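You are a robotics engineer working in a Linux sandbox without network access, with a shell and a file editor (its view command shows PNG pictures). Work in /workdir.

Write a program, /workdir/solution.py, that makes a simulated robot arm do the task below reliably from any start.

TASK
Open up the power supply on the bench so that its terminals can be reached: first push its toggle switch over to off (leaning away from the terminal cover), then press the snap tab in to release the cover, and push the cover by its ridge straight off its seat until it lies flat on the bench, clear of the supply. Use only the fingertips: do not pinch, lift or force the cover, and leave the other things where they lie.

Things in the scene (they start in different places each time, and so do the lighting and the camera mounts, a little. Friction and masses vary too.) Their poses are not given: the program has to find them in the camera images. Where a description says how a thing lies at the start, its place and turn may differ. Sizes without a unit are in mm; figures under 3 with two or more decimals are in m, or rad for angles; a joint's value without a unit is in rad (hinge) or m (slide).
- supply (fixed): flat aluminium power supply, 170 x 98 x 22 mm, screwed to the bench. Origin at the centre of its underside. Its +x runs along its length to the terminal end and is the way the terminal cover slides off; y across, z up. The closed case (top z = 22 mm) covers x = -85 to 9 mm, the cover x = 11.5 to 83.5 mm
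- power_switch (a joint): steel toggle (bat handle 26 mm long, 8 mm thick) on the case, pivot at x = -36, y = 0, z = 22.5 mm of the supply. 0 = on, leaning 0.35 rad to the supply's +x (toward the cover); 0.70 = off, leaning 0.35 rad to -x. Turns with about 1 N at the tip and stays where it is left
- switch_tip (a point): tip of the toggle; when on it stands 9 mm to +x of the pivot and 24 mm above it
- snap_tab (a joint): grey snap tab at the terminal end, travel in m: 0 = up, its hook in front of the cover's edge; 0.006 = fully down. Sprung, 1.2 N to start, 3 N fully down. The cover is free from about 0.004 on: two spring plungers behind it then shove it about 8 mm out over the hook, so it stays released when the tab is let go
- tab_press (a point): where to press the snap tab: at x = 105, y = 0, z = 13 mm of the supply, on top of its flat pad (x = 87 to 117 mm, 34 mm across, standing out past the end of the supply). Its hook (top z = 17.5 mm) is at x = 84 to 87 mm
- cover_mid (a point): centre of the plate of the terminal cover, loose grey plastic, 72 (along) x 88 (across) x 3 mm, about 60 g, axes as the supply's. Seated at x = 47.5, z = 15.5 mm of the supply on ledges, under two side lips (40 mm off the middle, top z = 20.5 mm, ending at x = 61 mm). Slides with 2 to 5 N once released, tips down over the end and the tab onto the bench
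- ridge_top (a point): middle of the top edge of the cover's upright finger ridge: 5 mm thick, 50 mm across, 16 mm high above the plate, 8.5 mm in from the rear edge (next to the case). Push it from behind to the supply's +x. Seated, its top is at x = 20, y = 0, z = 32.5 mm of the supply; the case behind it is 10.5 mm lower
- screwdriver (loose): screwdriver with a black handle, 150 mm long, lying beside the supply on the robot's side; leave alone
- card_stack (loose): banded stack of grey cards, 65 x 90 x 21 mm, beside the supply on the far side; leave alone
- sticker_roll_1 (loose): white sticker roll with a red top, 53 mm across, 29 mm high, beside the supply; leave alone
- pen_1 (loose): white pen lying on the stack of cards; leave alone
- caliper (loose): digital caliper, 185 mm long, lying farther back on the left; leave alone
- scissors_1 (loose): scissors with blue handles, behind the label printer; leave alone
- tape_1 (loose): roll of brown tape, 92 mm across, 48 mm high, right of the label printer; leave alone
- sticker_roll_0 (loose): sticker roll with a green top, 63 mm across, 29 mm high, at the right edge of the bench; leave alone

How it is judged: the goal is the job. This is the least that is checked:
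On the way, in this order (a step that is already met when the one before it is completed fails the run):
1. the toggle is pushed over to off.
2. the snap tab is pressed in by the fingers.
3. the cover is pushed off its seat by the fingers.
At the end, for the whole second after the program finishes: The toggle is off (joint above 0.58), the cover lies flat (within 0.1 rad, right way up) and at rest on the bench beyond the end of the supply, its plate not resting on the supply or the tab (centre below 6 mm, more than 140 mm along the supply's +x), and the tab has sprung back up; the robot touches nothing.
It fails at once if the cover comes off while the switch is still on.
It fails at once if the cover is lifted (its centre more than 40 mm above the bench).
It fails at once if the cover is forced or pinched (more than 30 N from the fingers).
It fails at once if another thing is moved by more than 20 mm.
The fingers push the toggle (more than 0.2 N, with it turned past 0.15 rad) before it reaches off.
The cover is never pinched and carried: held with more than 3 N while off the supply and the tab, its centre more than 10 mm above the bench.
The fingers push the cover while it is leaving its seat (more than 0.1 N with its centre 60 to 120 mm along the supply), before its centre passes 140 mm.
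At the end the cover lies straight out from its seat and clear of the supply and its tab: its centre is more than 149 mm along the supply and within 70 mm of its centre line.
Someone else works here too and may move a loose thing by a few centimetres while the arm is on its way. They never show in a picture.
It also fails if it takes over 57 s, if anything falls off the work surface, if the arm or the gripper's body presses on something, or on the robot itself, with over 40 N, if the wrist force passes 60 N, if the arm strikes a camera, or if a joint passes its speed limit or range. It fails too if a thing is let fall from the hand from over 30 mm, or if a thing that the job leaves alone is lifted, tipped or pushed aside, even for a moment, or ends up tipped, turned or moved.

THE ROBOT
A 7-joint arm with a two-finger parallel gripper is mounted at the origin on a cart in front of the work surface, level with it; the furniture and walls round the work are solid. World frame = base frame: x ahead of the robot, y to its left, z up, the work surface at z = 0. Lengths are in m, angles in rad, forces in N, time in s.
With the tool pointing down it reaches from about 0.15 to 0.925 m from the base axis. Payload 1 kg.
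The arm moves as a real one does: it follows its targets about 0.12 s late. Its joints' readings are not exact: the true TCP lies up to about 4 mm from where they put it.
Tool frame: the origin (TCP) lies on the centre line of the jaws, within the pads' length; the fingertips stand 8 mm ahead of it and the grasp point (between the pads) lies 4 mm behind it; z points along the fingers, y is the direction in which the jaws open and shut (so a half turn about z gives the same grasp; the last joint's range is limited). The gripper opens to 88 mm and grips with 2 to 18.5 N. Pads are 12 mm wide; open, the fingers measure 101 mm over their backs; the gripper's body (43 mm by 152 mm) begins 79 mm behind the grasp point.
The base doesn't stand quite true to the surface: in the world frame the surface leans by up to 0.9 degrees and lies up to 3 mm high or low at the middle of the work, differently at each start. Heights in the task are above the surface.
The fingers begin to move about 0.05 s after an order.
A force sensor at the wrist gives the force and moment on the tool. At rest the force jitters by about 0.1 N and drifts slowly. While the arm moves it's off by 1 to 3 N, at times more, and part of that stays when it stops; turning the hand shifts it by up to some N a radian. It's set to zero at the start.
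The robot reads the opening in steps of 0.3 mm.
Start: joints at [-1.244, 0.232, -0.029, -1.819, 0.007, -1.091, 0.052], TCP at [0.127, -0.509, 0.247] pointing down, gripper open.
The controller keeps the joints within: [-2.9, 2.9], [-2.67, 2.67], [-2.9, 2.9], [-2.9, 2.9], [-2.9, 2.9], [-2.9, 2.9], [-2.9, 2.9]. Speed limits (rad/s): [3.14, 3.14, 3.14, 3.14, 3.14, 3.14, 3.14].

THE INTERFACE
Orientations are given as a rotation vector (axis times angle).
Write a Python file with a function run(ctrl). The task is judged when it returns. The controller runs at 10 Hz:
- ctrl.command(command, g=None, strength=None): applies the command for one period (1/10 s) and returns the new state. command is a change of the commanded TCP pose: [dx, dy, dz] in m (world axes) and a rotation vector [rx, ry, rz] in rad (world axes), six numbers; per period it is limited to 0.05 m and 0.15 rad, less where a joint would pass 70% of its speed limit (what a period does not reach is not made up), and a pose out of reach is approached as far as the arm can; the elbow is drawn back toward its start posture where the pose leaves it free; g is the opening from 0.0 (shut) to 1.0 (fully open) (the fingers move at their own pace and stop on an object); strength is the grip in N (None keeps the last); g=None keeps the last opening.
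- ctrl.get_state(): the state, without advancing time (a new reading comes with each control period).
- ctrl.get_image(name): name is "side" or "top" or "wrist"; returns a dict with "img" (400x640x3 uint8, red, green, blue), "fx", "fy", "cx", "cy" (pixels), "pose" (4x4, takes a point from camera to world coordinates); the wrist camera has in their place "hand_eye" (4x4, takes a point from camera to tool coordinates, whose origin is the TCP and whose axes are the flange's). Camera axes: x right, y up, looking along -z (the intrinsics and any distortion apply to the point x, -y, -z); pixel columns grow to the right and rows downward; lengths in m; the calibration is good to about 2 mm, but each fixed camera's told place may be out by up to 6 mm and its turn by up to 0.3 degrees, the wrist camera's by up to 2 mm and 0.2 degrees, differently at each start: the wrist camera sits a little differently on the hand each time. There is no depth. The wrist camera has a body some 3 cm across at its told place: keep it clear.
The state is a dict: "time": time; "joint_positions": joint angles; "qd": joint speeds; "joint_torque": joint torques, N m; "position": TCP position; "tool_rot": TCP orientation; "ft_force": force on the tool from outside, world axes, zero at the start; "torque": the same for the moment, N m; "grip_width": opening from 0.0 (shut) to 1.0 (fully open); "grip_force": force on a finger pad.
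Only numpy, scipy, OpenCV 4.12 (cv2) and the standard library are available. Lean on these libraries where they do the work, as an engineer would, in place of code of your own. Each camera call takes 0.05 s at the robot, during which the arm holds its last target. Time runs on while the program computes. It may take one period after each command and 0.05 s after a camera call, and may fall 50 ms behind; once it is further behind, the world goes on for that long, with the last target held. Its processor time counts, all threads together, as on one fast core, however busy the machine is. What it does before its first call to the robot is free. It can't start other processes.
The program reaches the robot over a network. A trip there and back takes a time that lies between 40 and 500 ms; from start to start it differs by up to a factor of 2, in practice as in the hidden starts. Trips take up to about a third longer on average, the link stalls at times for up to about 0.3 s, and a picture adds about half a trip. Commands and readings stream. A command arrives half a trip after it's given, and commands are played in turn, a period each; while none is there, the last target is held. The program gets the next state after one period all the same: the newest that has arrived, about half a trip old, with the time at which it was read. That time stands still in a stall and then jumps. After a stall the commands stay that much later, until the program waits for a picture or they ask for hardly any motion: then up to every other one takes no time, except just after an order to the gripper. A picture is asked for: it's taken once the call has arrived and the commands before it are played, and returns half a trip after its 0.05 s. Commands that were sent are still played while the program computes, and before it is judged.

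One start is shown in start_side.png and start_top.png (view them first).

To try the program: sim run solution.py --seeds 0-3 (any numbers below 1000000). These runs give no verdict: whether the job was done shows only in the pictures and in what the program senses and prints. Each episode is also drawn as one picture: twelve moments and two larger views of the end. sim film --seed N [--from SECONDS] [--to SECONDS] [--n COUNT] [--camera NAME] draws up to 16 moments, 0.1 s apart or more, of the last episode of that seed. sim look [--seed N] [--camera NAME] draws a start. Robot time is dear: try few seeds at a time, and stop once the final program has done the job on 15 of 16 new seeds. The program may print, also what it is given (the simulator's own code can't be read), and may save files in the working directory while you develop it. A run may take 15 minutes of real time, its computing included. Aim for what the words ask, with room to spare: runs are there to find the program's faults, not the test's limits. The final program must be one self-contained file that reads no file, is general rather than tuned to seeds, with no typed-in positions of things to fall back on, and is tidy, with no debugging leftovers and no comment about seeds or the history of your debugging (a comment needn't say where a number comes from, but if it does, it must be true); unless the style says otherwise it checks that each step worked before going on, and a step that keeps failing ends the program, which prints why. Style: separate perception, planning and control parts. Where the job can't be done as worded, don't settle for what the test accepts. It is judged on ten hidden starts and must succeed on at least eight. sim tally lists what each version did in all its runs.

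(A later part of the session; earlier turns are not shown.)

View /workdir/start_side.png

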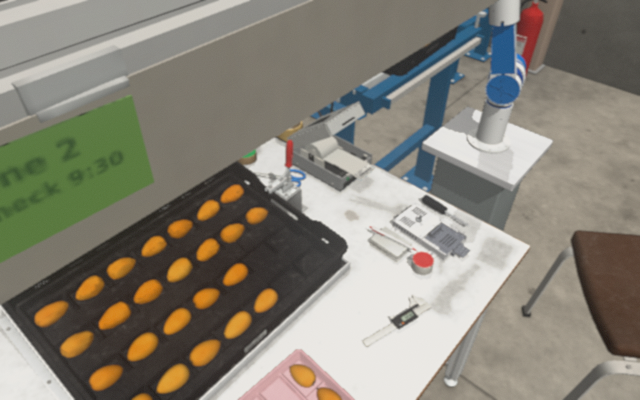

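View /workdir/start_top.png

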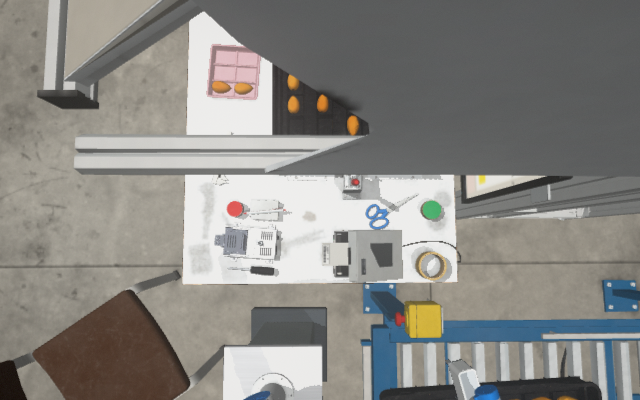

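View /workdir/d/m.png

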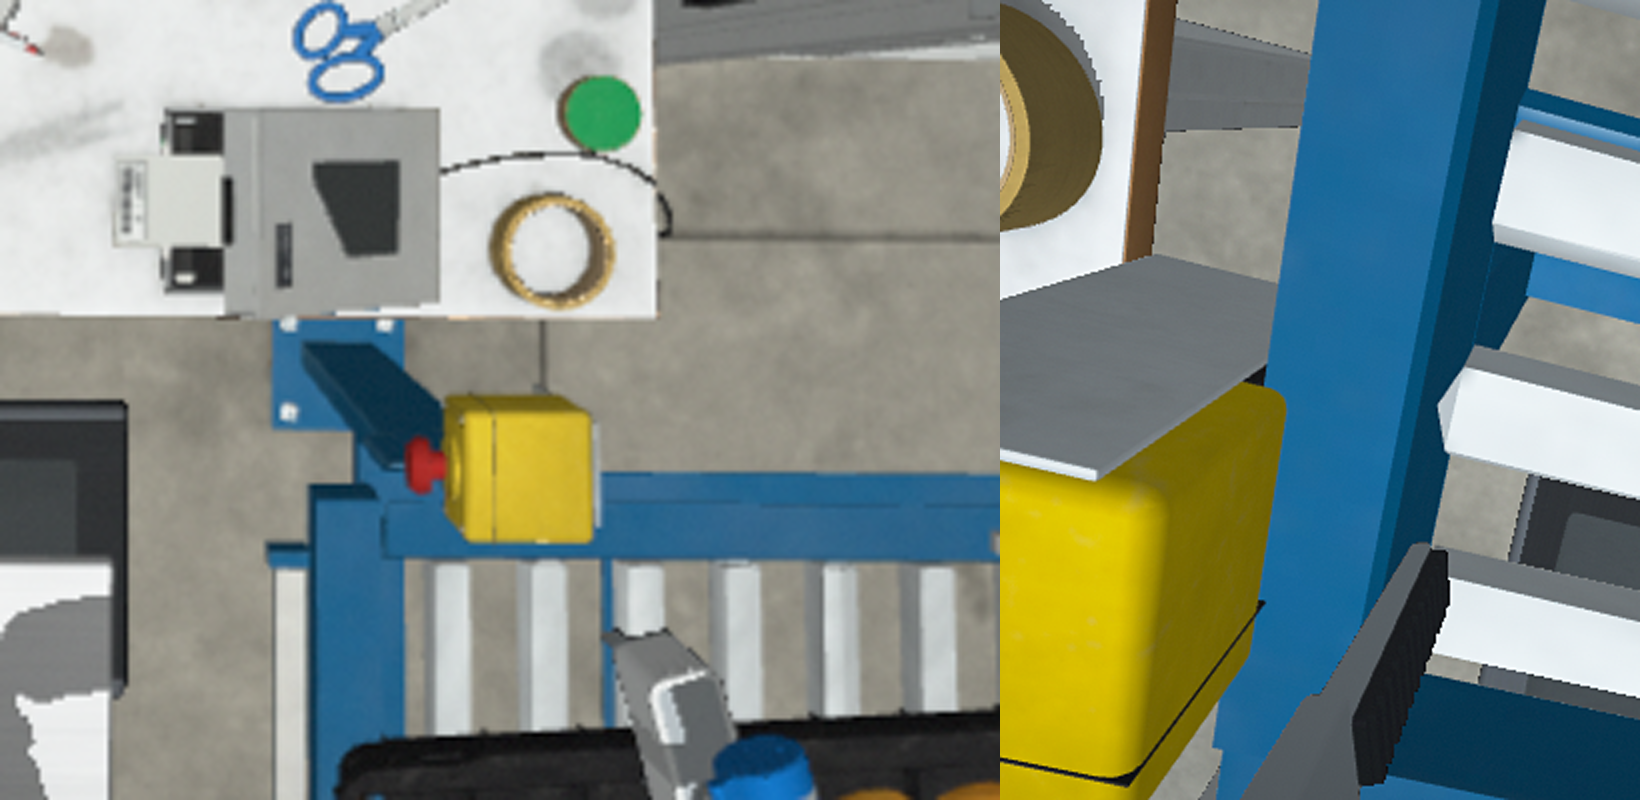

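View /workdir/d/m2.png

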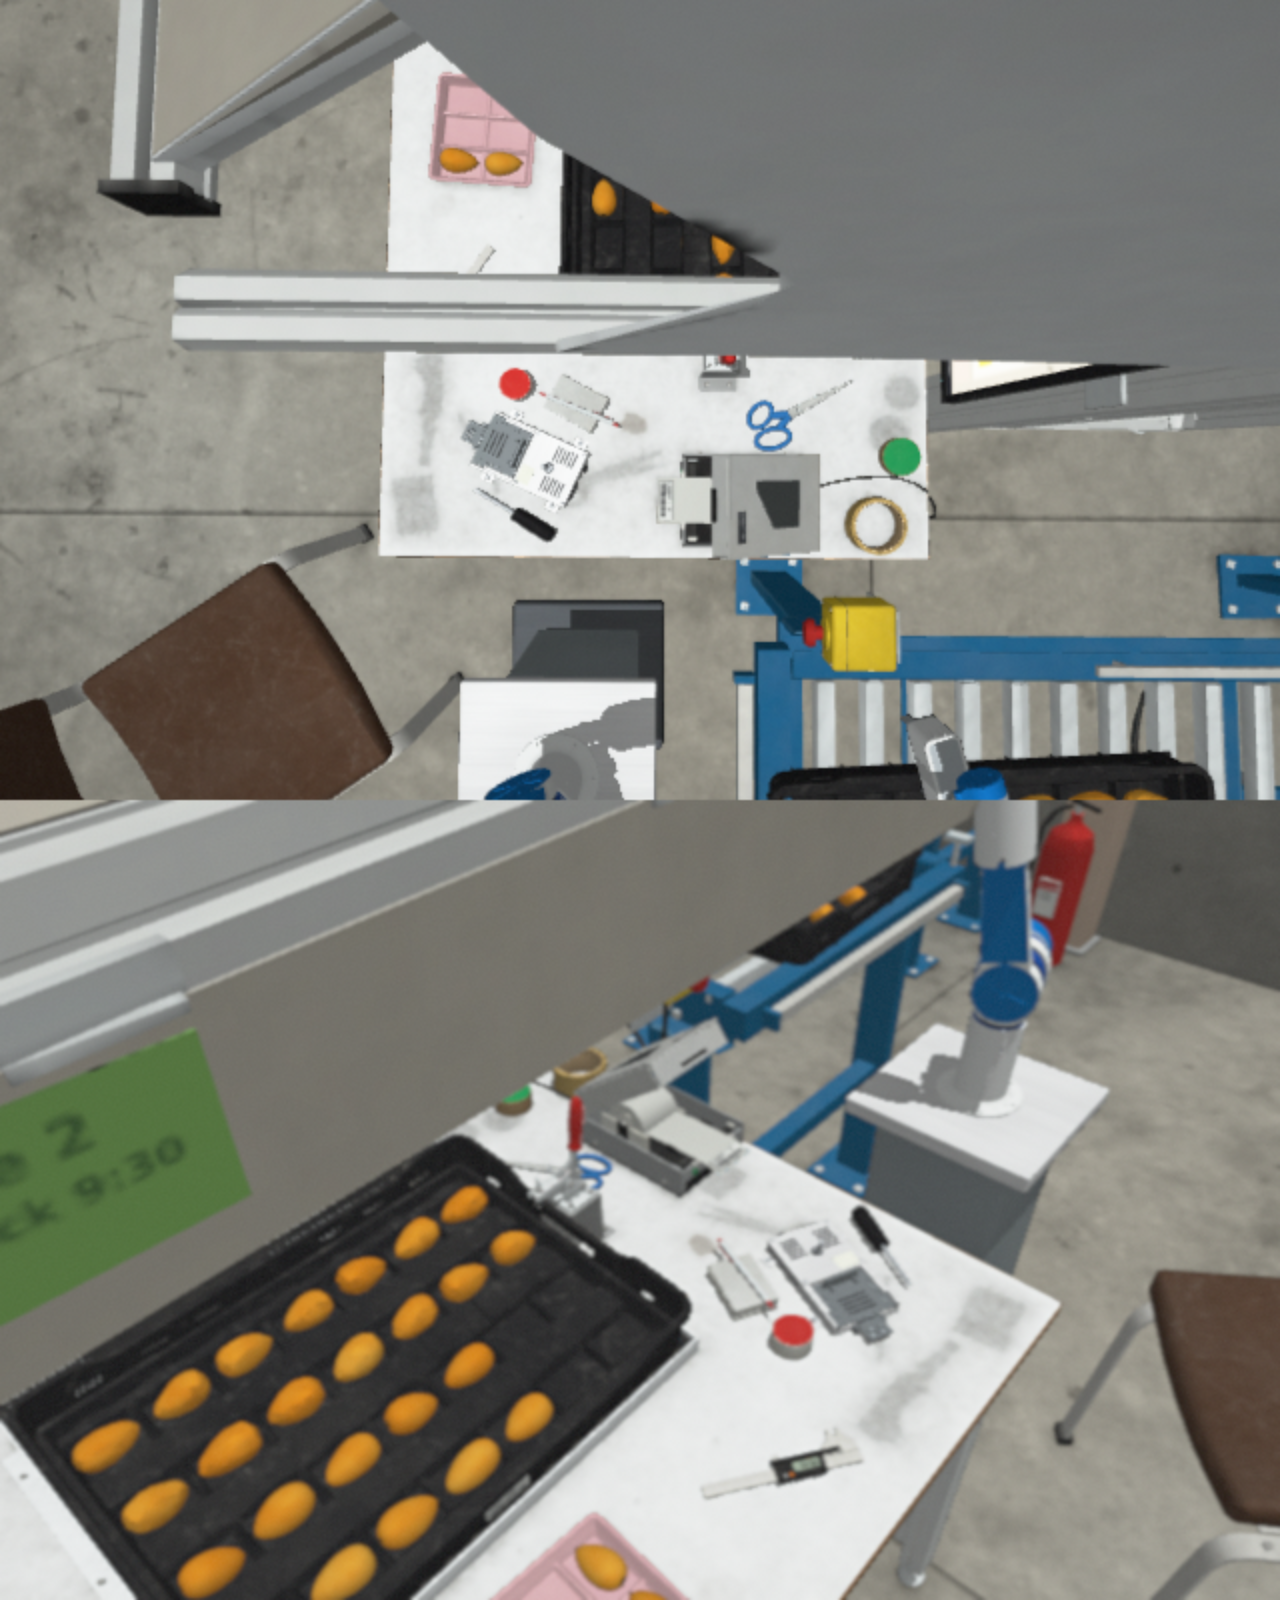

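```bash
cd /workdir; cat > u.py <<'E'
import cv2,numpy as np,pickle
from scipy.spatial.transform import Rotation as R
np.set_printoptions(precision=4,suppress=True,linewidth=160)
def ray(c,u,v):
    d=c['pose'][:3,:3]@np.array([(u-c['cx'])/c['fx'],-(v-c['cy'])/c['fy'],-1]);return c['pose'][:3,3],d/np.linalg.norm(d)
def tri(*rs):
    A=sum(np.eye(3)-np.outer(d,d) for o,d in rs);b=sum((np.eye(3)-np.outer(d,d))@o for o,d in rs);p=np.linalg.solve(A,b)
    return p,[round(float(np.linalg.norm(np.cross(p-o,d))),4) for o,d in rs]
def atz(c,u,v,z):
    o,d=ray(c,u,v);return o+d*(z-o[2])/d[2]
def T(p,r):
    M=np.eye(4);M[:3,:3]=R.from_rotvec(r).as_matrix();M[:3,3]=p;return M
E
python3 -c "
from u import *
o=pickle.load(open('d/p0.pkl','rb'));t,s,w=o['top'],o['side'],o['wrist']
w['pose']=T([ 0.1268, -0.5094,  0.2465],[-2.4748,  1.9346,  0.0002])@w['hand_eye']
print(tri(ray(t,448,335),ray(w,78,255)))
print('lid',tri(ray(t,357,278),ray(s,358,111)))
print('red handle',tri(ray(t,364,179),ray(s,288,150)))
for z in (.3,.5,.7,.9,1.1): print(atz(t,87,172,z),atz(t,280,175,z),atz(t,470,200,z),atz(t,590,213,z))
for z in (.3,.4,.5,.6): print(atz(s,0,305,z),atz(s,230,165,z),atz(s,480,10,z))
print(atz(t,190,277,0),atz(t,192,177,0),atz(t,463,278,0),atz(t,263,230,0.02))
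"
```

```text
(array([ 0.2282, -0.4879,  0.2244]), [0.0012, 0.0012])
lid (array([ 0.3845, -0.2437,  0.2178]), [0.0042, 0.0042])
red handle (array([ 0.6565, -0.2584,  0.2271]), [0.0022, 0.0022])
[0.6665 0.4776 0.3   ] [ 0.6595 -0.033   0.3   ] [ 0.5946 -0.5309  0.3   ] [ 0.5614 -0.8418  0.3   ]
[0.6396 0.3578 0.5   ] [ 0.6338 -0.0578  0.5   ] [ 0.581 -0.463  0.5  ] [ 0.554  -0.7161  0.5   ]
[0.6126 0.2379 0.7   ] [ 0.6082 -0.0826  0.7   ] [ 0.5674 -0.3951  0.7   ] [ 0.5466 -0.5903  0.7   ]
[0.5856 0.1181 0.9   ] [ 0.5825 -0.1074  0.9   ] [ 0.5539 -0.3273  0.9   ] [ 0.5392 -0.4646  0.9   ]
[ 0.5587 -0.0018  1.1   ] [ 0.5569 -0.1322  1.1   ] [ 0.5403 -0.2594  1.1   ] [ 0.5318 -0.3388  1.1   ]
[ 1.3243 -0.2383  0.3   ] [ 0.844  -0.2399  0.3   ] [-0.2995 -0.256   0.3   ]
[ 1.3244 -0.1305  0.4   ] [ 0.9181 -0.1318  0.4   ] [-0.0492 -0.1454  0.4   ]
[ 1.3245 -0.0227  0.5   ] [ 0.9923 -0.0238  0.5   ] [ 0.2012 -0.0349  0.5   ]
[1.3247 0.0851 0.6   ] [1.0664 0.0842 0.6   ] [0.4516 0.0756 0.6   ]
[0.3569 0.2993 0.    ] [0.6906 0.3011 0.    ] [ 0.3568 -0.6042  0.    ] [0.5131 0.0557 0.02  ]
```

```bash
cd /workdir; cat > p1.py <<'E'
import numpy as np, pickle, time
from scipy.spatial.transform import Rotation as R
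def down(yaw): return R.from_euler('z',yaw)*R.from_euler('x',np.pi)
def run(ctrl):
    np.set_printoptions(precision=4,suppress=True)
    s=ctrl.get_state(); P=[s['position'].copy(),R.from_rotvec(s['tool_rot'])]
    out=[]
    def mv(p,r,T,g=None):
        n=int(T*10);dp=np.array(p)-P[0];dr=(r*P[1].inv()).as_rotvec()
        u=np.linspace(0,1,n+1);u=np.diff(u*u*(3-2*u))
        for k in u: ctrl.command(np.r_[dp*k,dr*k],g=g)
        P[0]=np.array(p);P[1]=r
    def snap(n='wrist',g=None):
        for i in range(7): s=ctrl.command(np.zeros(6),g=g)
        im=ctrl.get_image(n);s=ctrl.get_state();im['state']=s;out.append(im)
        print(s['time'],s['position'],s['position']-P[0],(R.from_rotvec(s['tool_rot'])*P[1].inv()).as_rotvec(),s['joint_positions'],s['ft_force'])
    mv([0.11,-0.44,0.33],P[1],1.0)
    mv([0.32,-0.25,0.33],down(0),2)
    mv([0.48,0.07,0.28],down(1.57),2);snap()
    mv([0.48,0.07,0.14],down(1.1),1.5);snap()
    mv([0.48,0.05,0.08],down(1.1),1);snap()
    mv([0.51,0.12,0.06],down(1.1),1);snap();snap(g=0.4);snap(g=0);snap('side')
    mv([0.46,0.11,0.08],down(-0.47),2,g=1);snap()
    pickle.dump(out,open('d/p1.pkl','wb'))
E
sim run p1.py --seeds 0; python3 -c "
from u import *
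o=pickle.load(open('d/p1.pkl','rb'))
c=[i['img'][:,:,::-1] for i in o]
cv2.imwrite('d/m.png',np.vstack([np.hstack(c[i:i+2]) for i in (0,2,4,6)]))"
```

View /workdir/d/m.png

```text
seed 0: ran (19.41 s)
  peaks (forces smoothed over 0.04 s; joint_speed as a share of its limit): {'wrist_N': 0.31, 'joint_speed': 0.33}
  printed:
    5.8917 [0.48   0.0698 0.28  ] [-0.     -0.0002  0.    ] [ 0.0002 -0.0004 -0.0001] [-0.0194  0.0968  0.2492 -1.8992 -0.026  -1.1483 -1.3305] [-1.0058 -2.5218  0.0483]
    8.35 [0.4798 0.0698 0.1399] [-0.0002 -0.0002 -0.0001] [ 0.0001 -0.0002 -0.0001] [ 0.1693  0.2792  0.0462 -2.0369 -0.0172 -0.8256 -0.8745] [-1.3692 -2.1353  0.2951]
    10.3417 [0.4796 0.0498 0.0798] [-0.0004 -0.0002 -0.0002] [0.0001 0.0001 0.    ] [ 0.1705  0.3771 -0.0031 -2.0805  0.002  -0.6841 -0.9339] [-1.2403 -2.1926  0.0079]
    12.2667 [0.5099 0.1199 0.06  ] [-0.0001 -0.0001  0.    ] [ 0.0002 -0.0003  0.    ] [ 0.2917  0.4664 -0.0018 -1.9937  0.0015 -0.681  -0.8111] [-1.2562 -2.2779 -0.0533]
    13.1833 [0.5099 0.1199 0.06  ] [-0.0001 -0.0001  0.    ] [ 0.0002 -0.0003  0.    ] [ 0.2963  0.4673 -0.0076 -1.9927  0.0056 -0.6812 -0.8149] [-1.1826 -1.9419 -0.0434]
    14.1583 [0.5099 0.1199 0.06  ] [-0.0001 -0.0001  0.    ] [ 0.0002 -0.0003  0.    ] [ 0.2998  0.468  -0.012  -1.9919  0.0087 -0.6814 -0.8177] [-1.1077 -2.0636  0.0066]
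    15.075 [0.5099 0.1199 0.06  ] [-0.0001 -0.0001  0.    ] [ 0.0002 -0.0002  0.    ] [ 0.3024  0.4686 -0.0153 -1.9913  0.0111 -0.6815 -0.8199] [-1.2324 -2.0545  0.0375]
    18.0583 [0.4599 0.1099 0.08  ] [-0.0001 -0.0001  0.    ] [-0.0001 -0.0001 -0.0001] [ 0.5201  0.4148 -0.2664 -2.0579  0.1675 -0.6888  0.6157] [-1.058  -0.3626 -0.2577]
seed 0 drawn, picture: /workdir/pics/film_2_0.png
1 run
```

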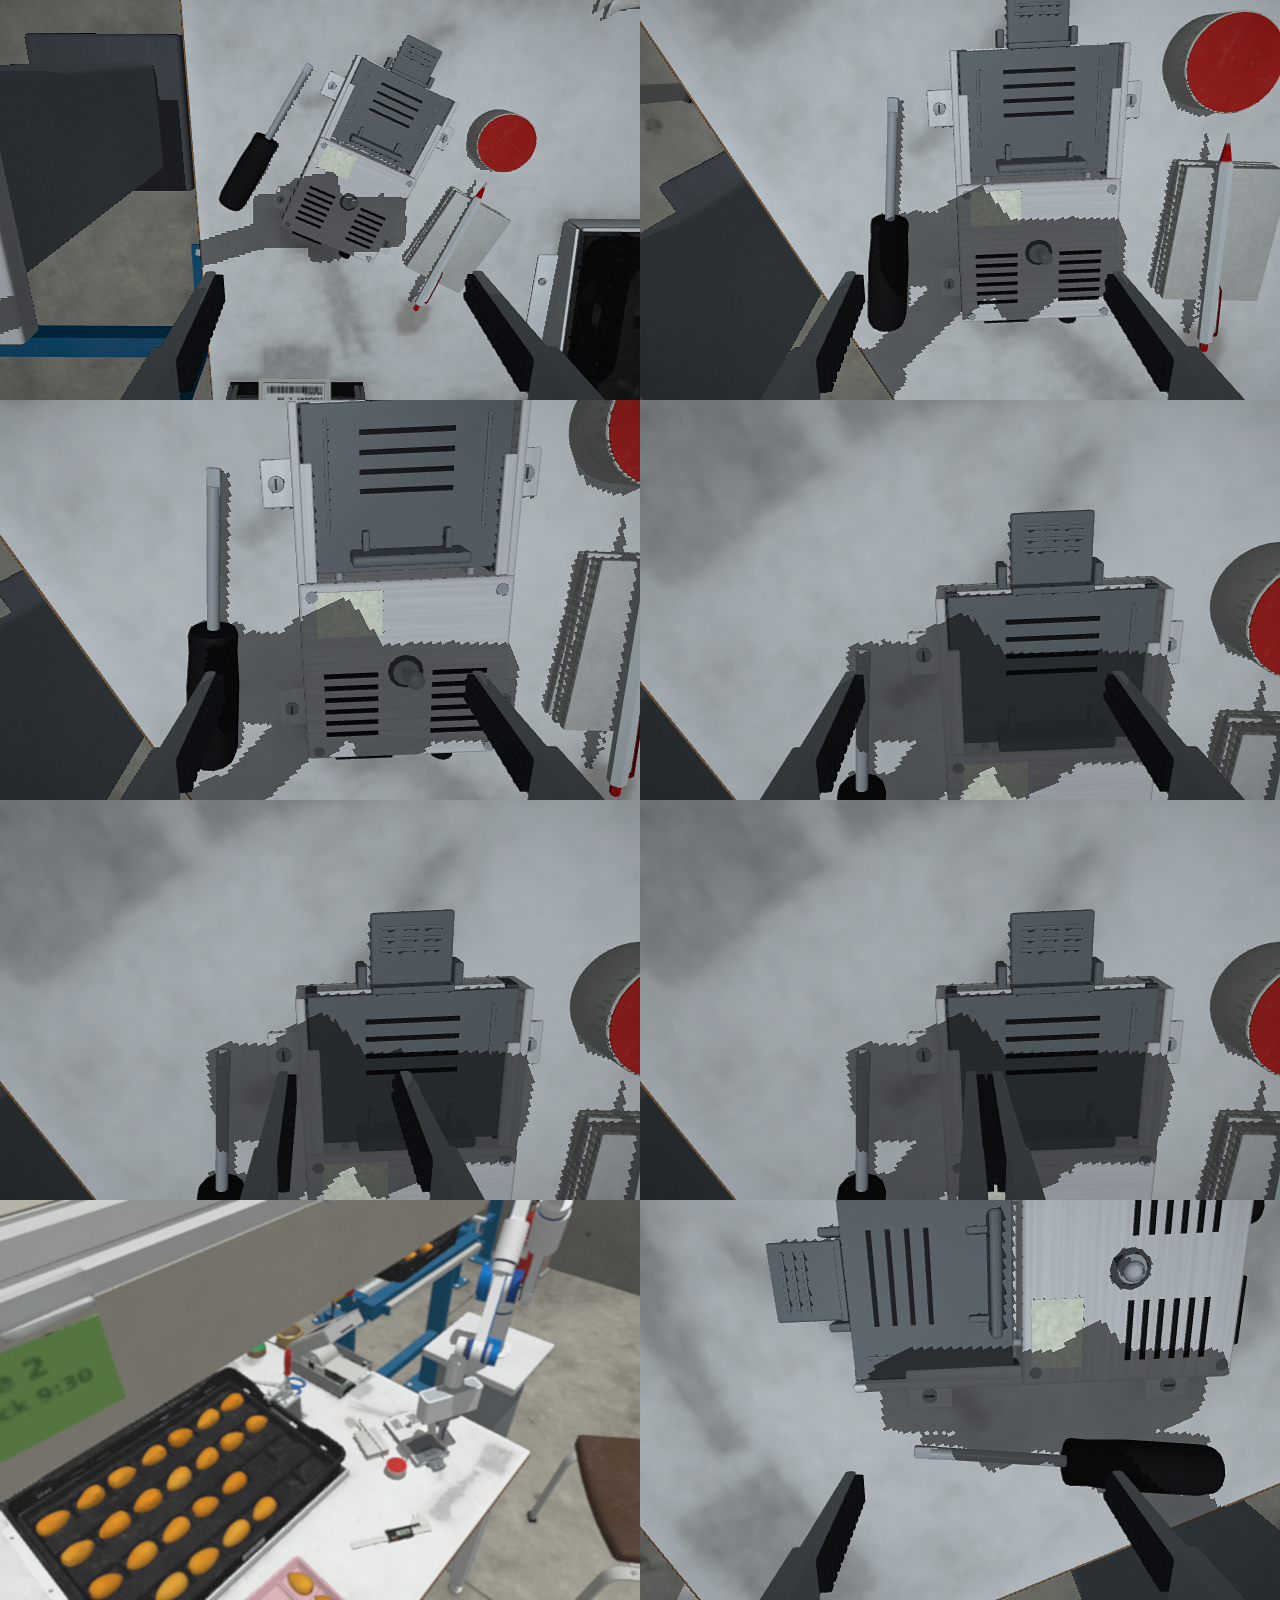

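```bash
cd /workdir; cat > a1.py <<'E'
from u import *
o=pickle.load(open('d/p1.pkl','rb'))
for i in o:
    if 'hand_eye' in i: i['pose']=T(i['state']['position'],i['state']['tool_rot'])@i['hand_eye']
def bars(img):
    g=cv2.cvtColor(img,cv2.COLOR_RGB2GRAY).astype(np.float32)
    bg=cv2.morphologyEx(g,cv2.MORPH_CLOSE,np.ones((11,11)))
    m=((g+1)/(bg+1)<0.55).astype(np.uint8)
    n,l,st,c=cv2.connectedComponentsWithStats(m);out=[]
    for k in range(1,n):
        if st[k,4]<25: continue
        y,x=np.nonzero(l==k);w,v=np.linalg.eigh(np.cov(x,y))
        if w[1]>25*w[0]: out.append((c[k],np.sqrt(12*w),v[:,1],np.median(g[y,x]),np.median(bg[y,x])))
    return out,m
ms=[]
for k in (0,1,2,7):
    b,m=bars(o[k]['img']);ms.append(m*255);print(k)
    for c,w,v,a,bg in b: print(c,w,a,bg,atz(o[k],*c,0.022),atz(o[k],*c,0.017))
cv2.imwrite('d/m.png',np.vstack([np.hstack(ms[:2]),np.hstack(ms[2:])]))
cv2.imwrite('d/m2.png',np.vstack([np.hstack([cv2.resize((255*(o[k]['img'][:,180:580,::-1]/255)**.6).astype(np.uint8),None,fx=2,fy=2,interpolation=cv2.INTER_CUBIC) for k in ks]) for ks in ((2,7),(4,5))]))
E
python3 a1.py
```

View /workdir/d/m.png

View /workdir/d/m2.png

```text
0
[75. 33.] [ 0.    41.497] 17.0 58.0 [0.2684 0.1659 0.022 ] [0.2659 0.1661 0.017 ]
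[185.6696 104.4444] [  7.852  161.9226] 25.0 64.0 [0.3564 0.1064 0.022 ] [0.3549 0.1059 0.017 ]
[327.3884 117.8347] [  2.4346 140.0172] 74.0 177.0 [0.4815 0.0945 0.022 ] [0.4816 0.0938 0.017 ]
[302.3182  84.9091] [ 2.367  36.4723] 77.0 168.0 [0.4595 0.1231 0.022 ] [0.4594 0.1228 0.017 ]
[400.9646  92.2478] [ 2.527  45.2674] 23.0 94.0 [0.5458 0.1168 0.022 ] [0.5467 0.1164 0.017 ]
[396.6757 100.7297] [ 2.4877 44.6849] 22.0 95.0 [0.5425 0.1095 0.022 ] [0.5433 0.109  0.017 ]
[282.1184 119.5   ] [ 2.3506 41.4196] 77.5 168.0 [0.4412 0.0931 0.022 ] [0.4408 0.0924 0.017 ]
[392.9364 109.3545] [ 2.4939 44.0499] 22.5 95.0 [0.5395 0.102  0.022 ] [0.5404 0.1014 0.017 ]
[388.5138 117.5688] [ 2.4846 44.1367] 22.0 95.0 [0.536  0.0947 0.022 ] [0.5367 0.094  0.017 ]
[373.2991 143.6581] [ 8.1678 61.6178] 44.0 92.0 [0.5233 0.0712 0.022 ] [0.5239 0.0702 0.017 ]
[368.142  155.9408] [ 2.8297 61.9688] 86.0 173.0 [0.519  0.0598 0.022 ] [0.5196 0.0587 0.017 ]
[238.68 162.2 ] [ 1.3816 25.1557] 10.0 22.0 [0.4003 0.0541 0.022 ] [0.3994 0.0529 0.017 ]
[459.9264 218.1012] [ 11.4676 112.5907] 72.0 165.0 [ 0.6086 -0.0009  0.022 ] [ 0.6103 -0.0028  0.017 ]
[321.863  191.8904] [ 2.6471 27.9634] 9.0 87.0 [0.4767 0.0255 0.022 ] [0.4768 0.0239 0.017 ]
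[428.7677 224.4911] [ 8.859  89.5737] 72.0 160.0 [ 0.5794 -0.0074  0.022 ] [ 0.5807 -0.0094  0.017 ]
[319. 198.] [ 2.743  28.1098] 13.0 88.0 [0.4741 0.0194 0.022 ] [0.4741 0.0178 0.017 ]
[316.0933 204.0133] [ 2.7194 27.7822] 12.0 87.0 [0.4713 0.0135 0.022 ] [0.4713 0.0117 0.017 ]
[313.2192 210.0274] [ 2.6434 27.9598] 10.0 88.0 [0.4686 0.0074 0.022 ] [0.4685 0.0056 0.017 ]
[372.3571 213.6429] [ 2.6263 26.8732] 9.0 87.0 [0.5249 0.0037 0.022 ] [0.5255 0.0019 0.017 ]
[310.3239 215.9155] [ 2.5709 27.8069] 10.0 89.0 [0.4658 0.0015 0.022 ] [ 0.4657 -0.0004  0.017 ]
[369.4429 219.5571] [ 2.6294 26.8419] 10.5 89.0 [ 0.5223 -0.0023  0.022 ] [ 0.5229 -0.0042  0.017 ]
[307.7887 221.9437] [ 2.6108 27.3762] 11.0 90.0 [ 0.4633 -0.0047  0.022 ] [ 0.4632 -0.0066  0.017 ]
[598.5 219. ] [ 0.     30.4959] 75.0 145.0 [ 0.7411 -0.0019  0.022 ] [ 0.7444 -0.0038  0.017 ]
[366.2571 225.4143] [ 2.5717 27.468 ] 10.5 89.0 [ 0.5194 -0.0083  0.022 ] [ 0.52   -0.0103  0.017 ]
[363.3478 231.2609] [ 2.5786 26.9944] 11.0 89.0 [ 0.5168 -0.0143  0.022 ] [ 0.5174 -0.0164  0.017 ]
[612. 227.] [ 0.    31.496] 75.0 145.0 [ 0.7556 -0.0101  0.022 ] [ 0.7592 -0.0121  0.017 ]
[305.8904 237.5068] [ 2.3373 31.1999] 12.0 81.0 [ 0.4614 -0.0208  0.022 ] [ 0.4612 -0.023   0.017 ]
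[359.9559 236.8382] [ 2.5779 26.7291] 10.0 89.0 [ 0.5137 -0.0202  0.022 ] [ 0.5142 -0.0223  0.017 ]
[357.1176 242.6176] [ 2.581  26.7121] 12.5 92.0 [ 0.5111 -0.0262  0.022 ] [ 0.5116 -0.0284  0.017 ]
[434.1591 287.8636] [ 1.6576 36.2596] 56.5 166.0 [ 0.5899 -0.0757  0.022 ] [ 0.5913 -0.0785  0.017 ]
1
[429.2778  33.8889] [ 2.6001 15.7232] 39.0 92.0 [0.5685 0.1253 0.022 ] [0.5696 0.125  0.017 ]
[398.554   70.0252] [ 3.8522 72.5111] 25.0 97.0 [0.5458 0.1155 0.022 ] [0.5465 0.115  0.017 ]
[398.6374  84.8352] [ 3.7899 72.3823] 23.0 97.0 [0.5426 0.1081 0.022 ] [0.5433 0.1074 0.017 ]
[397.916   99.3473] [ 3.6982 70.8056] 23.0 96.0 [0.539  0.1009 0.022 ] [0.5396 0.1001 0.017 ]
[398.5299 113.5378] [ 3.6056 68.941 ] 23.0 95.0 [0.5361 0.0934 0.022 ] [0.5366 0.0924 0.017 ]
[257.  130.5] [ 0.     26.4953] 74.0 146.0 [0.4587 0.1218 0.022 ] [0.4577 0.1214 0.017 ]
[260.7586 141.7241] [ 2.6996 21.4153] 78.0 168.0 [0.4574 0.1151 0.022 ] [0.4564 0.1145 0.017 ]
[398.6937 158.7312] [14.2039 89.038 ] 48.0 94.0 [0.5254 0.069  0.022 ] [0.5257 0.0675 0.017 ]
[618.3182 166.6455] [ 3.0142 46.2841] 73.5 155.5 [0.6401 0.0052 0.022 ] [0.6427 0.0025 0.017 ]
[439.4815 251.9012] [ 3.7904 42.6997] 8.0 90.0 [0.5239 0.0019 0.022 ] [ 0.5242 -0.0009  0.017 ]
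[356.537  255.4506] [ 3.8665 42.2396] 9.0 89.0 [0.476  0.0235 0.022 ] [0.4753 0.0212 0.017 ]
[266.7647 270.1765] [ 2.5929 22.8399] 5.0 13.0 [0.42   0.0403 0.022 ] [0.4183 0.0383 0.017 ]
[439.6875 261.325 ] [ 3.8241 42.1943] 9.0 91.0 [ 0.5215 -0.0043  0.022 ] [ 0.5218 -0.0072  0.017 ]
[356.3025 264.9383] [ 3.8467 42.1965] 9.0 90.0 [0.473  0.0175 0.022 ] [0.4723 0.0151 0.017 ]
[229.0333 280.0333] [ 0.6323 28.9897] 9.0 21.0 [0.3948 0.0452 0.022 ] [0.3926 0.0433 0.017 ]
[438.8581 270.7419] [ 3.8092 41.1683] 8.0 90.0 [ 0.5185 -0.0103  0.022 ] [ 0.5187 -0.0133  0.017 ]
[356.8846 274.1731] [ 3.7265 41.417 ] 8.0 88.0 [0.4705 0.0114 0.022 ] [0.4697 0.0089 0.017 ]
[438.7662 279.9026] [ 3.7512 41.359 ] 8.0 90.0 [ 0.516  -0.0164  0.022 ] [ 0.5161 -0.0195  0.017 ]
[357.28 283.34] [ 3.6751 40.9211] 8.5 89.0 [0.4679 0.0053 0.022 ] [0.467  0.0026 0.017 ]
[263.5811 308.3378] [ 5.0535 43.6057] 6.5 18.0 [0.4046 0.0167 0.022 ] [0.4025 0.0142 0.017 ]
[437.9221 288.9675] [ 3.7521 41.3483] 8.0 91.0 [ 0.513  -0.0222  0.022 ] [ 0.513  -0.0255  0.017 ]
[577.8814 312.6949] [ 2.9667 51.1183] 35.5 158.5 [ 0.589  -0.0808  0.022 ] [ 0.5906 -0.0852  0.017 ]
[357.0816 292.4082] [ 3.6112 40.8853] 8.0 91.0 [ 0.4649 -0.0006  0.022 ] [ 0.464  -0.0034  0.017 ]
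[438.0444 297.763 ] [ 3.4168 39.9385] 16.0 93.0 [ 0.5106 -0.0283  0.022 ] [ 0.5106 -0.0316  0.017 ]
[357.0065 301.2645] [ 3.9908 40.7062] 14.0 92.0 [ 0.462  -0.0065  0.022 ] [ 0.4611 -0.0095  0.017 ]
[364.2727 320.8182] [ 2.0647 41.9024] 17.5 146.5 [ 0.46   -0.0221  0.022 ] [ 0.459  -0.0254  0.017 ]
2
[407.0268  29.6577] [ 5.3933 97.3686] 25.0 95.0 [0.5469 0.1154 0.022 ] [0.5479 0.1152 0.017 ]
[406.4731  49.996 ] [ 5.2124 95.663 ] 25.0 94.0 [0.5435 0.1081 0.022 ] [0.5443 0.1077 0.017 ]
[406.4163  69.7908] [ 5.0829 94.0772] 24.0 93.0 [0.5402 0.1007 0.022 ] [0.541  0.1001 0.017 ]
[526.8214  72.5357] [ 2.3454 12.1233] 58.5 162.0 [0.5859 0.0762 0.022 ] [0.5878 0.075  0.017 ]
[406.      89.0645] [ 4.9942 93.1952] 23.0 93.0 [0.5368 0.0934 0.022 ] [0.5375 0.0926 0.017 ]
[580.2769 233.4241] [ 36.2752 211.0877] 71.0 153.0 [ 0.5843 -0.0066  0.022 ] [ 0.5862 -0.0099  0.017 ]
[407.7591 148.9495] [ 18.5214 117.7015] 48.0 92.0 [0.527  0.0687 0.022 ] [0.5274 0.0674 0.017 ]
[622.1542 279.4845] [  8.3014 164.9314] 69.0 147.0 [ 0.5955 -0.04    0.022 ] [ 0.5977 -0.0442  0.017 ]
[457.9342 270.6996] [ 4.7615 53.8357] 8.0 87.0 [0.5247 0.0014 0.022 ] [ 0.525  -0.0017  0.017 ]
[350.4682 275.2509] [ 4.9485 54.2791] 8.0 87.0 [0.4763 0.0232 0.022 ] [0.4755 0.0206 0.017 ]
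[453.149  281.8173] [ 7.6906 44.2098] 10.0 87.0 [ 0.5203 -0.0032  0.022 ] [ 0.5205 -0.0065  0.017 ]
[350.7043 287.2607] [ 4.8351 53.609 ] 8.0 87.0 [0.4735 0.0171 0.022 ] [0.4726 0.0144 0.017 ]
[449.1657 295.142 ] [ 5.3652 34.9479] 9.0 87.0 [ 0.5157 -0.0093  0.022 ] [ 0.5158 -0.0127  0.017 ]
[350.8884 299.0797] [ 4.7322 53.6633] 8.0 86.0 [0.4707 0.011  0.022 ] [0.4697 0.0082 0.017 ]
[448.6322 306.5517] [ 4.7294 37.3736] 9.0 87.0 [ 0.513  -0.0153  0.022 ] [ 0.5131 -0.0188  0.017 ]
[351.8625 310.6208] [ 4.6248 51.519 ] 8.0 86.0 [0.4682 0.0048 0.022 ] [0.4672 0.0018 0.017 ]
[234.4375 339.4286] [ 7.6324 47.6203] 5.0 16.0 [0.4063 0.017  0.022 ] [0.4037 0.0143 0.017 ]
[452.8473 317.7685] [ 4.5833 44.0576] 8.0 87.0 [ 0.5125 -0.0224  0.022 ] [ 0.5125 -0.0261  0.017 ]
[635.1324 351.4314] [ 4.0628 57.9677] 23.0 153.0 [ 0.5902 -0.0846  0.022 ] [ 0.5922 -0.0899  0.017 ]
[351.5372 321.9793] [ 4.6521 52.7846] 8.0 88.0 [ 0.4652 -0.0011  0.022 ] [ 0.4641 -0.0043  0.017 ]
[455.6917 328.875 ] [ 4.639  52.5399] 8.0 89.0 [ 0.5113 -0.0292  0.022 ] [ 0.5114 -0.033   0.017 ]
[351.7167 333.1288] [ 4.5721 51.7317] 8.0 89.0 [ 0.4624 -0.0072  0.022 ] [ 0.4612 -0.0105  0.017 ]
[362.856 356.856] [ 2.3185 58.8858] 21.0 84.0 [ 0.4613 -0.023   0.022 ] [ 0.4601 -0.0267  0.017 ]
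7
[377.5161  66.7203] [  8.2252 134.9578] 86.0 167.0 [0.5176 0.0598 0.022 ] [0.5172 0.0593 0.017 ]
[496.7105  17.2105] [ 6.4127 35.6672] 19.0 173.0 [0.5132 0.0074 0.022 ] [0.5127 0.0056 0.017 ]
[512.7867  16.8222] [ 6.4211 35.302 ] 19.0 171.0 [0.5103 0.0014 0.022 ] [ 0.5097 -0.0005  0.017 ]
[528.8682  16.3273] [ 6.4587 34.1763] 18.0 168.0 [ 0.5075 -0.0046  0.022 ] [ 0.5068 -0.0067  0.017 ]
[544.9155  15.9296] [ 6.4355 32.9586] 17.0 168.0 [ 0.5046 -0.0105  0.022 ] [ 0.5039 -0.0128  0.017 ]
[560.9104  15.9009] [ 6.4304 32.873 ] 16.0 169.0 [ 0.5016 -0.0165  0.022 ] [ 0.5008 -0.0189  0.017 ]
[361.8519  24.5741] [ 5.0211 37.569 ] 44.0 97.0 [0.536  0.0585 0.022 ] [0.536 0.058 0.017]
[347.196   74.1931] [ 11.9885 124.1078] 46.0 100.0 [0.5207 0.0727 0.022 ] [0.5204 0.0725 0.017 ]
[269.4049  76.1858] [ 4.7055 96.4145] 33.0 99.0 [0.5352 0.103  0.022 ] [0.5352 0.1035 0.017 ]
[288.0824  75.0601] [ 4.6783 96.3551] 32.0 99.0 [0.5319 0.0956 0.022 ] [0.5319 0.096  0.017 ]
[231.9342  77.6535] [ 4.7202 96.8   ] 33.0 100.0 [0.5419 0.1177 0.022 ] [0.5421 0.1186 0.017 ]
[250.6556  76.6954] [ 4.7108 96.4115] 33.0 100.0 [0.5386 0.1103 0.022 ] [0.5388 0.111  0.017 ]
[363.0161  58.5484] [ 3.9254 23.0637] 45.0 96.0 [0.5235 0.0639 0.022 ] [0.5232 0.0635 0.017 ]
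[600.0145 109.1964] [ 3.9772 69.241 ] 16.0 143.0 [ 0.4569 -0.0201  0.022 ] [ 0.4549 -0.0226  0.017 ]
[363.4286 105.7444] [ 4.0511 46.9016] 45.0 99.0 [0.5054 0.0722 0.022 ] [0.5047 0.072  0.017 ]
[548.7445 126.9615] [ 6.091  60.6702] 18.0 177.0 [0.4595 0.0025 0.022 ] [0.4577 0.0005 0.017 ]
[563.6915 126.3444] [ 6.0344 60.4856] 17.0 176.0 [ 0.4568 -0.0035  0.022 ] [ 0.4548 -0.0056  0.017 ]
[503.7806 129.0694] [ 6.0646 60.1193] 19.0 177.0 [0.4677 0.0207 0.022 ] [0.466  0.0192 0.017 ]
[518.8447 128.6267] [ 6.2004 60.3947] 19.0 174.0 [0.4649 0.0146 0.022 ] [0.4631 0.013  0.017 ]
[533.7569 127.5276] [ 6.0587 60.212 ] 18.0 178.0 [0.4623 0.0085 0.022 ] [0.4605 0.0067 0.017 ]
[488.7972 129.5417] [ 6.2724 59.7249] 19.0 181.0 [0.4706 0.0267 0.022 ] [0.4689 0.0254 0.017 ]
[200.1923 121.8269] [ 3.449  18.6671] 40.0 102.0 [0.5319 0.1399 0.022 ] [0.5318 0.1414 0.017 ]
[488.9643 240.75  ] [ 2.4436 14.465 ] 5.0 15.0 [0.4197 0.0455 0.022 ] [0.4168 0.0446 0.017 ]
[549.6061 247.3939] [12.5944 83.3885] 6.0 15.0 [0.403  0.0205 0.022 ] [0.3997 0.019  0.017 ]
[438.6429 283.6786] [ 1.6412 20.96  ] 4.0 13.0 [0.4091 0.076  0.022 ] [0.4059 0.0759 0.017 ]
[ 50.4167 389.0833] [ 1.9178 29.7001] 64.0 153.5 [0.4449 0.2881 0.022 ] [0.4426 0.2934 0.017 ]
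```

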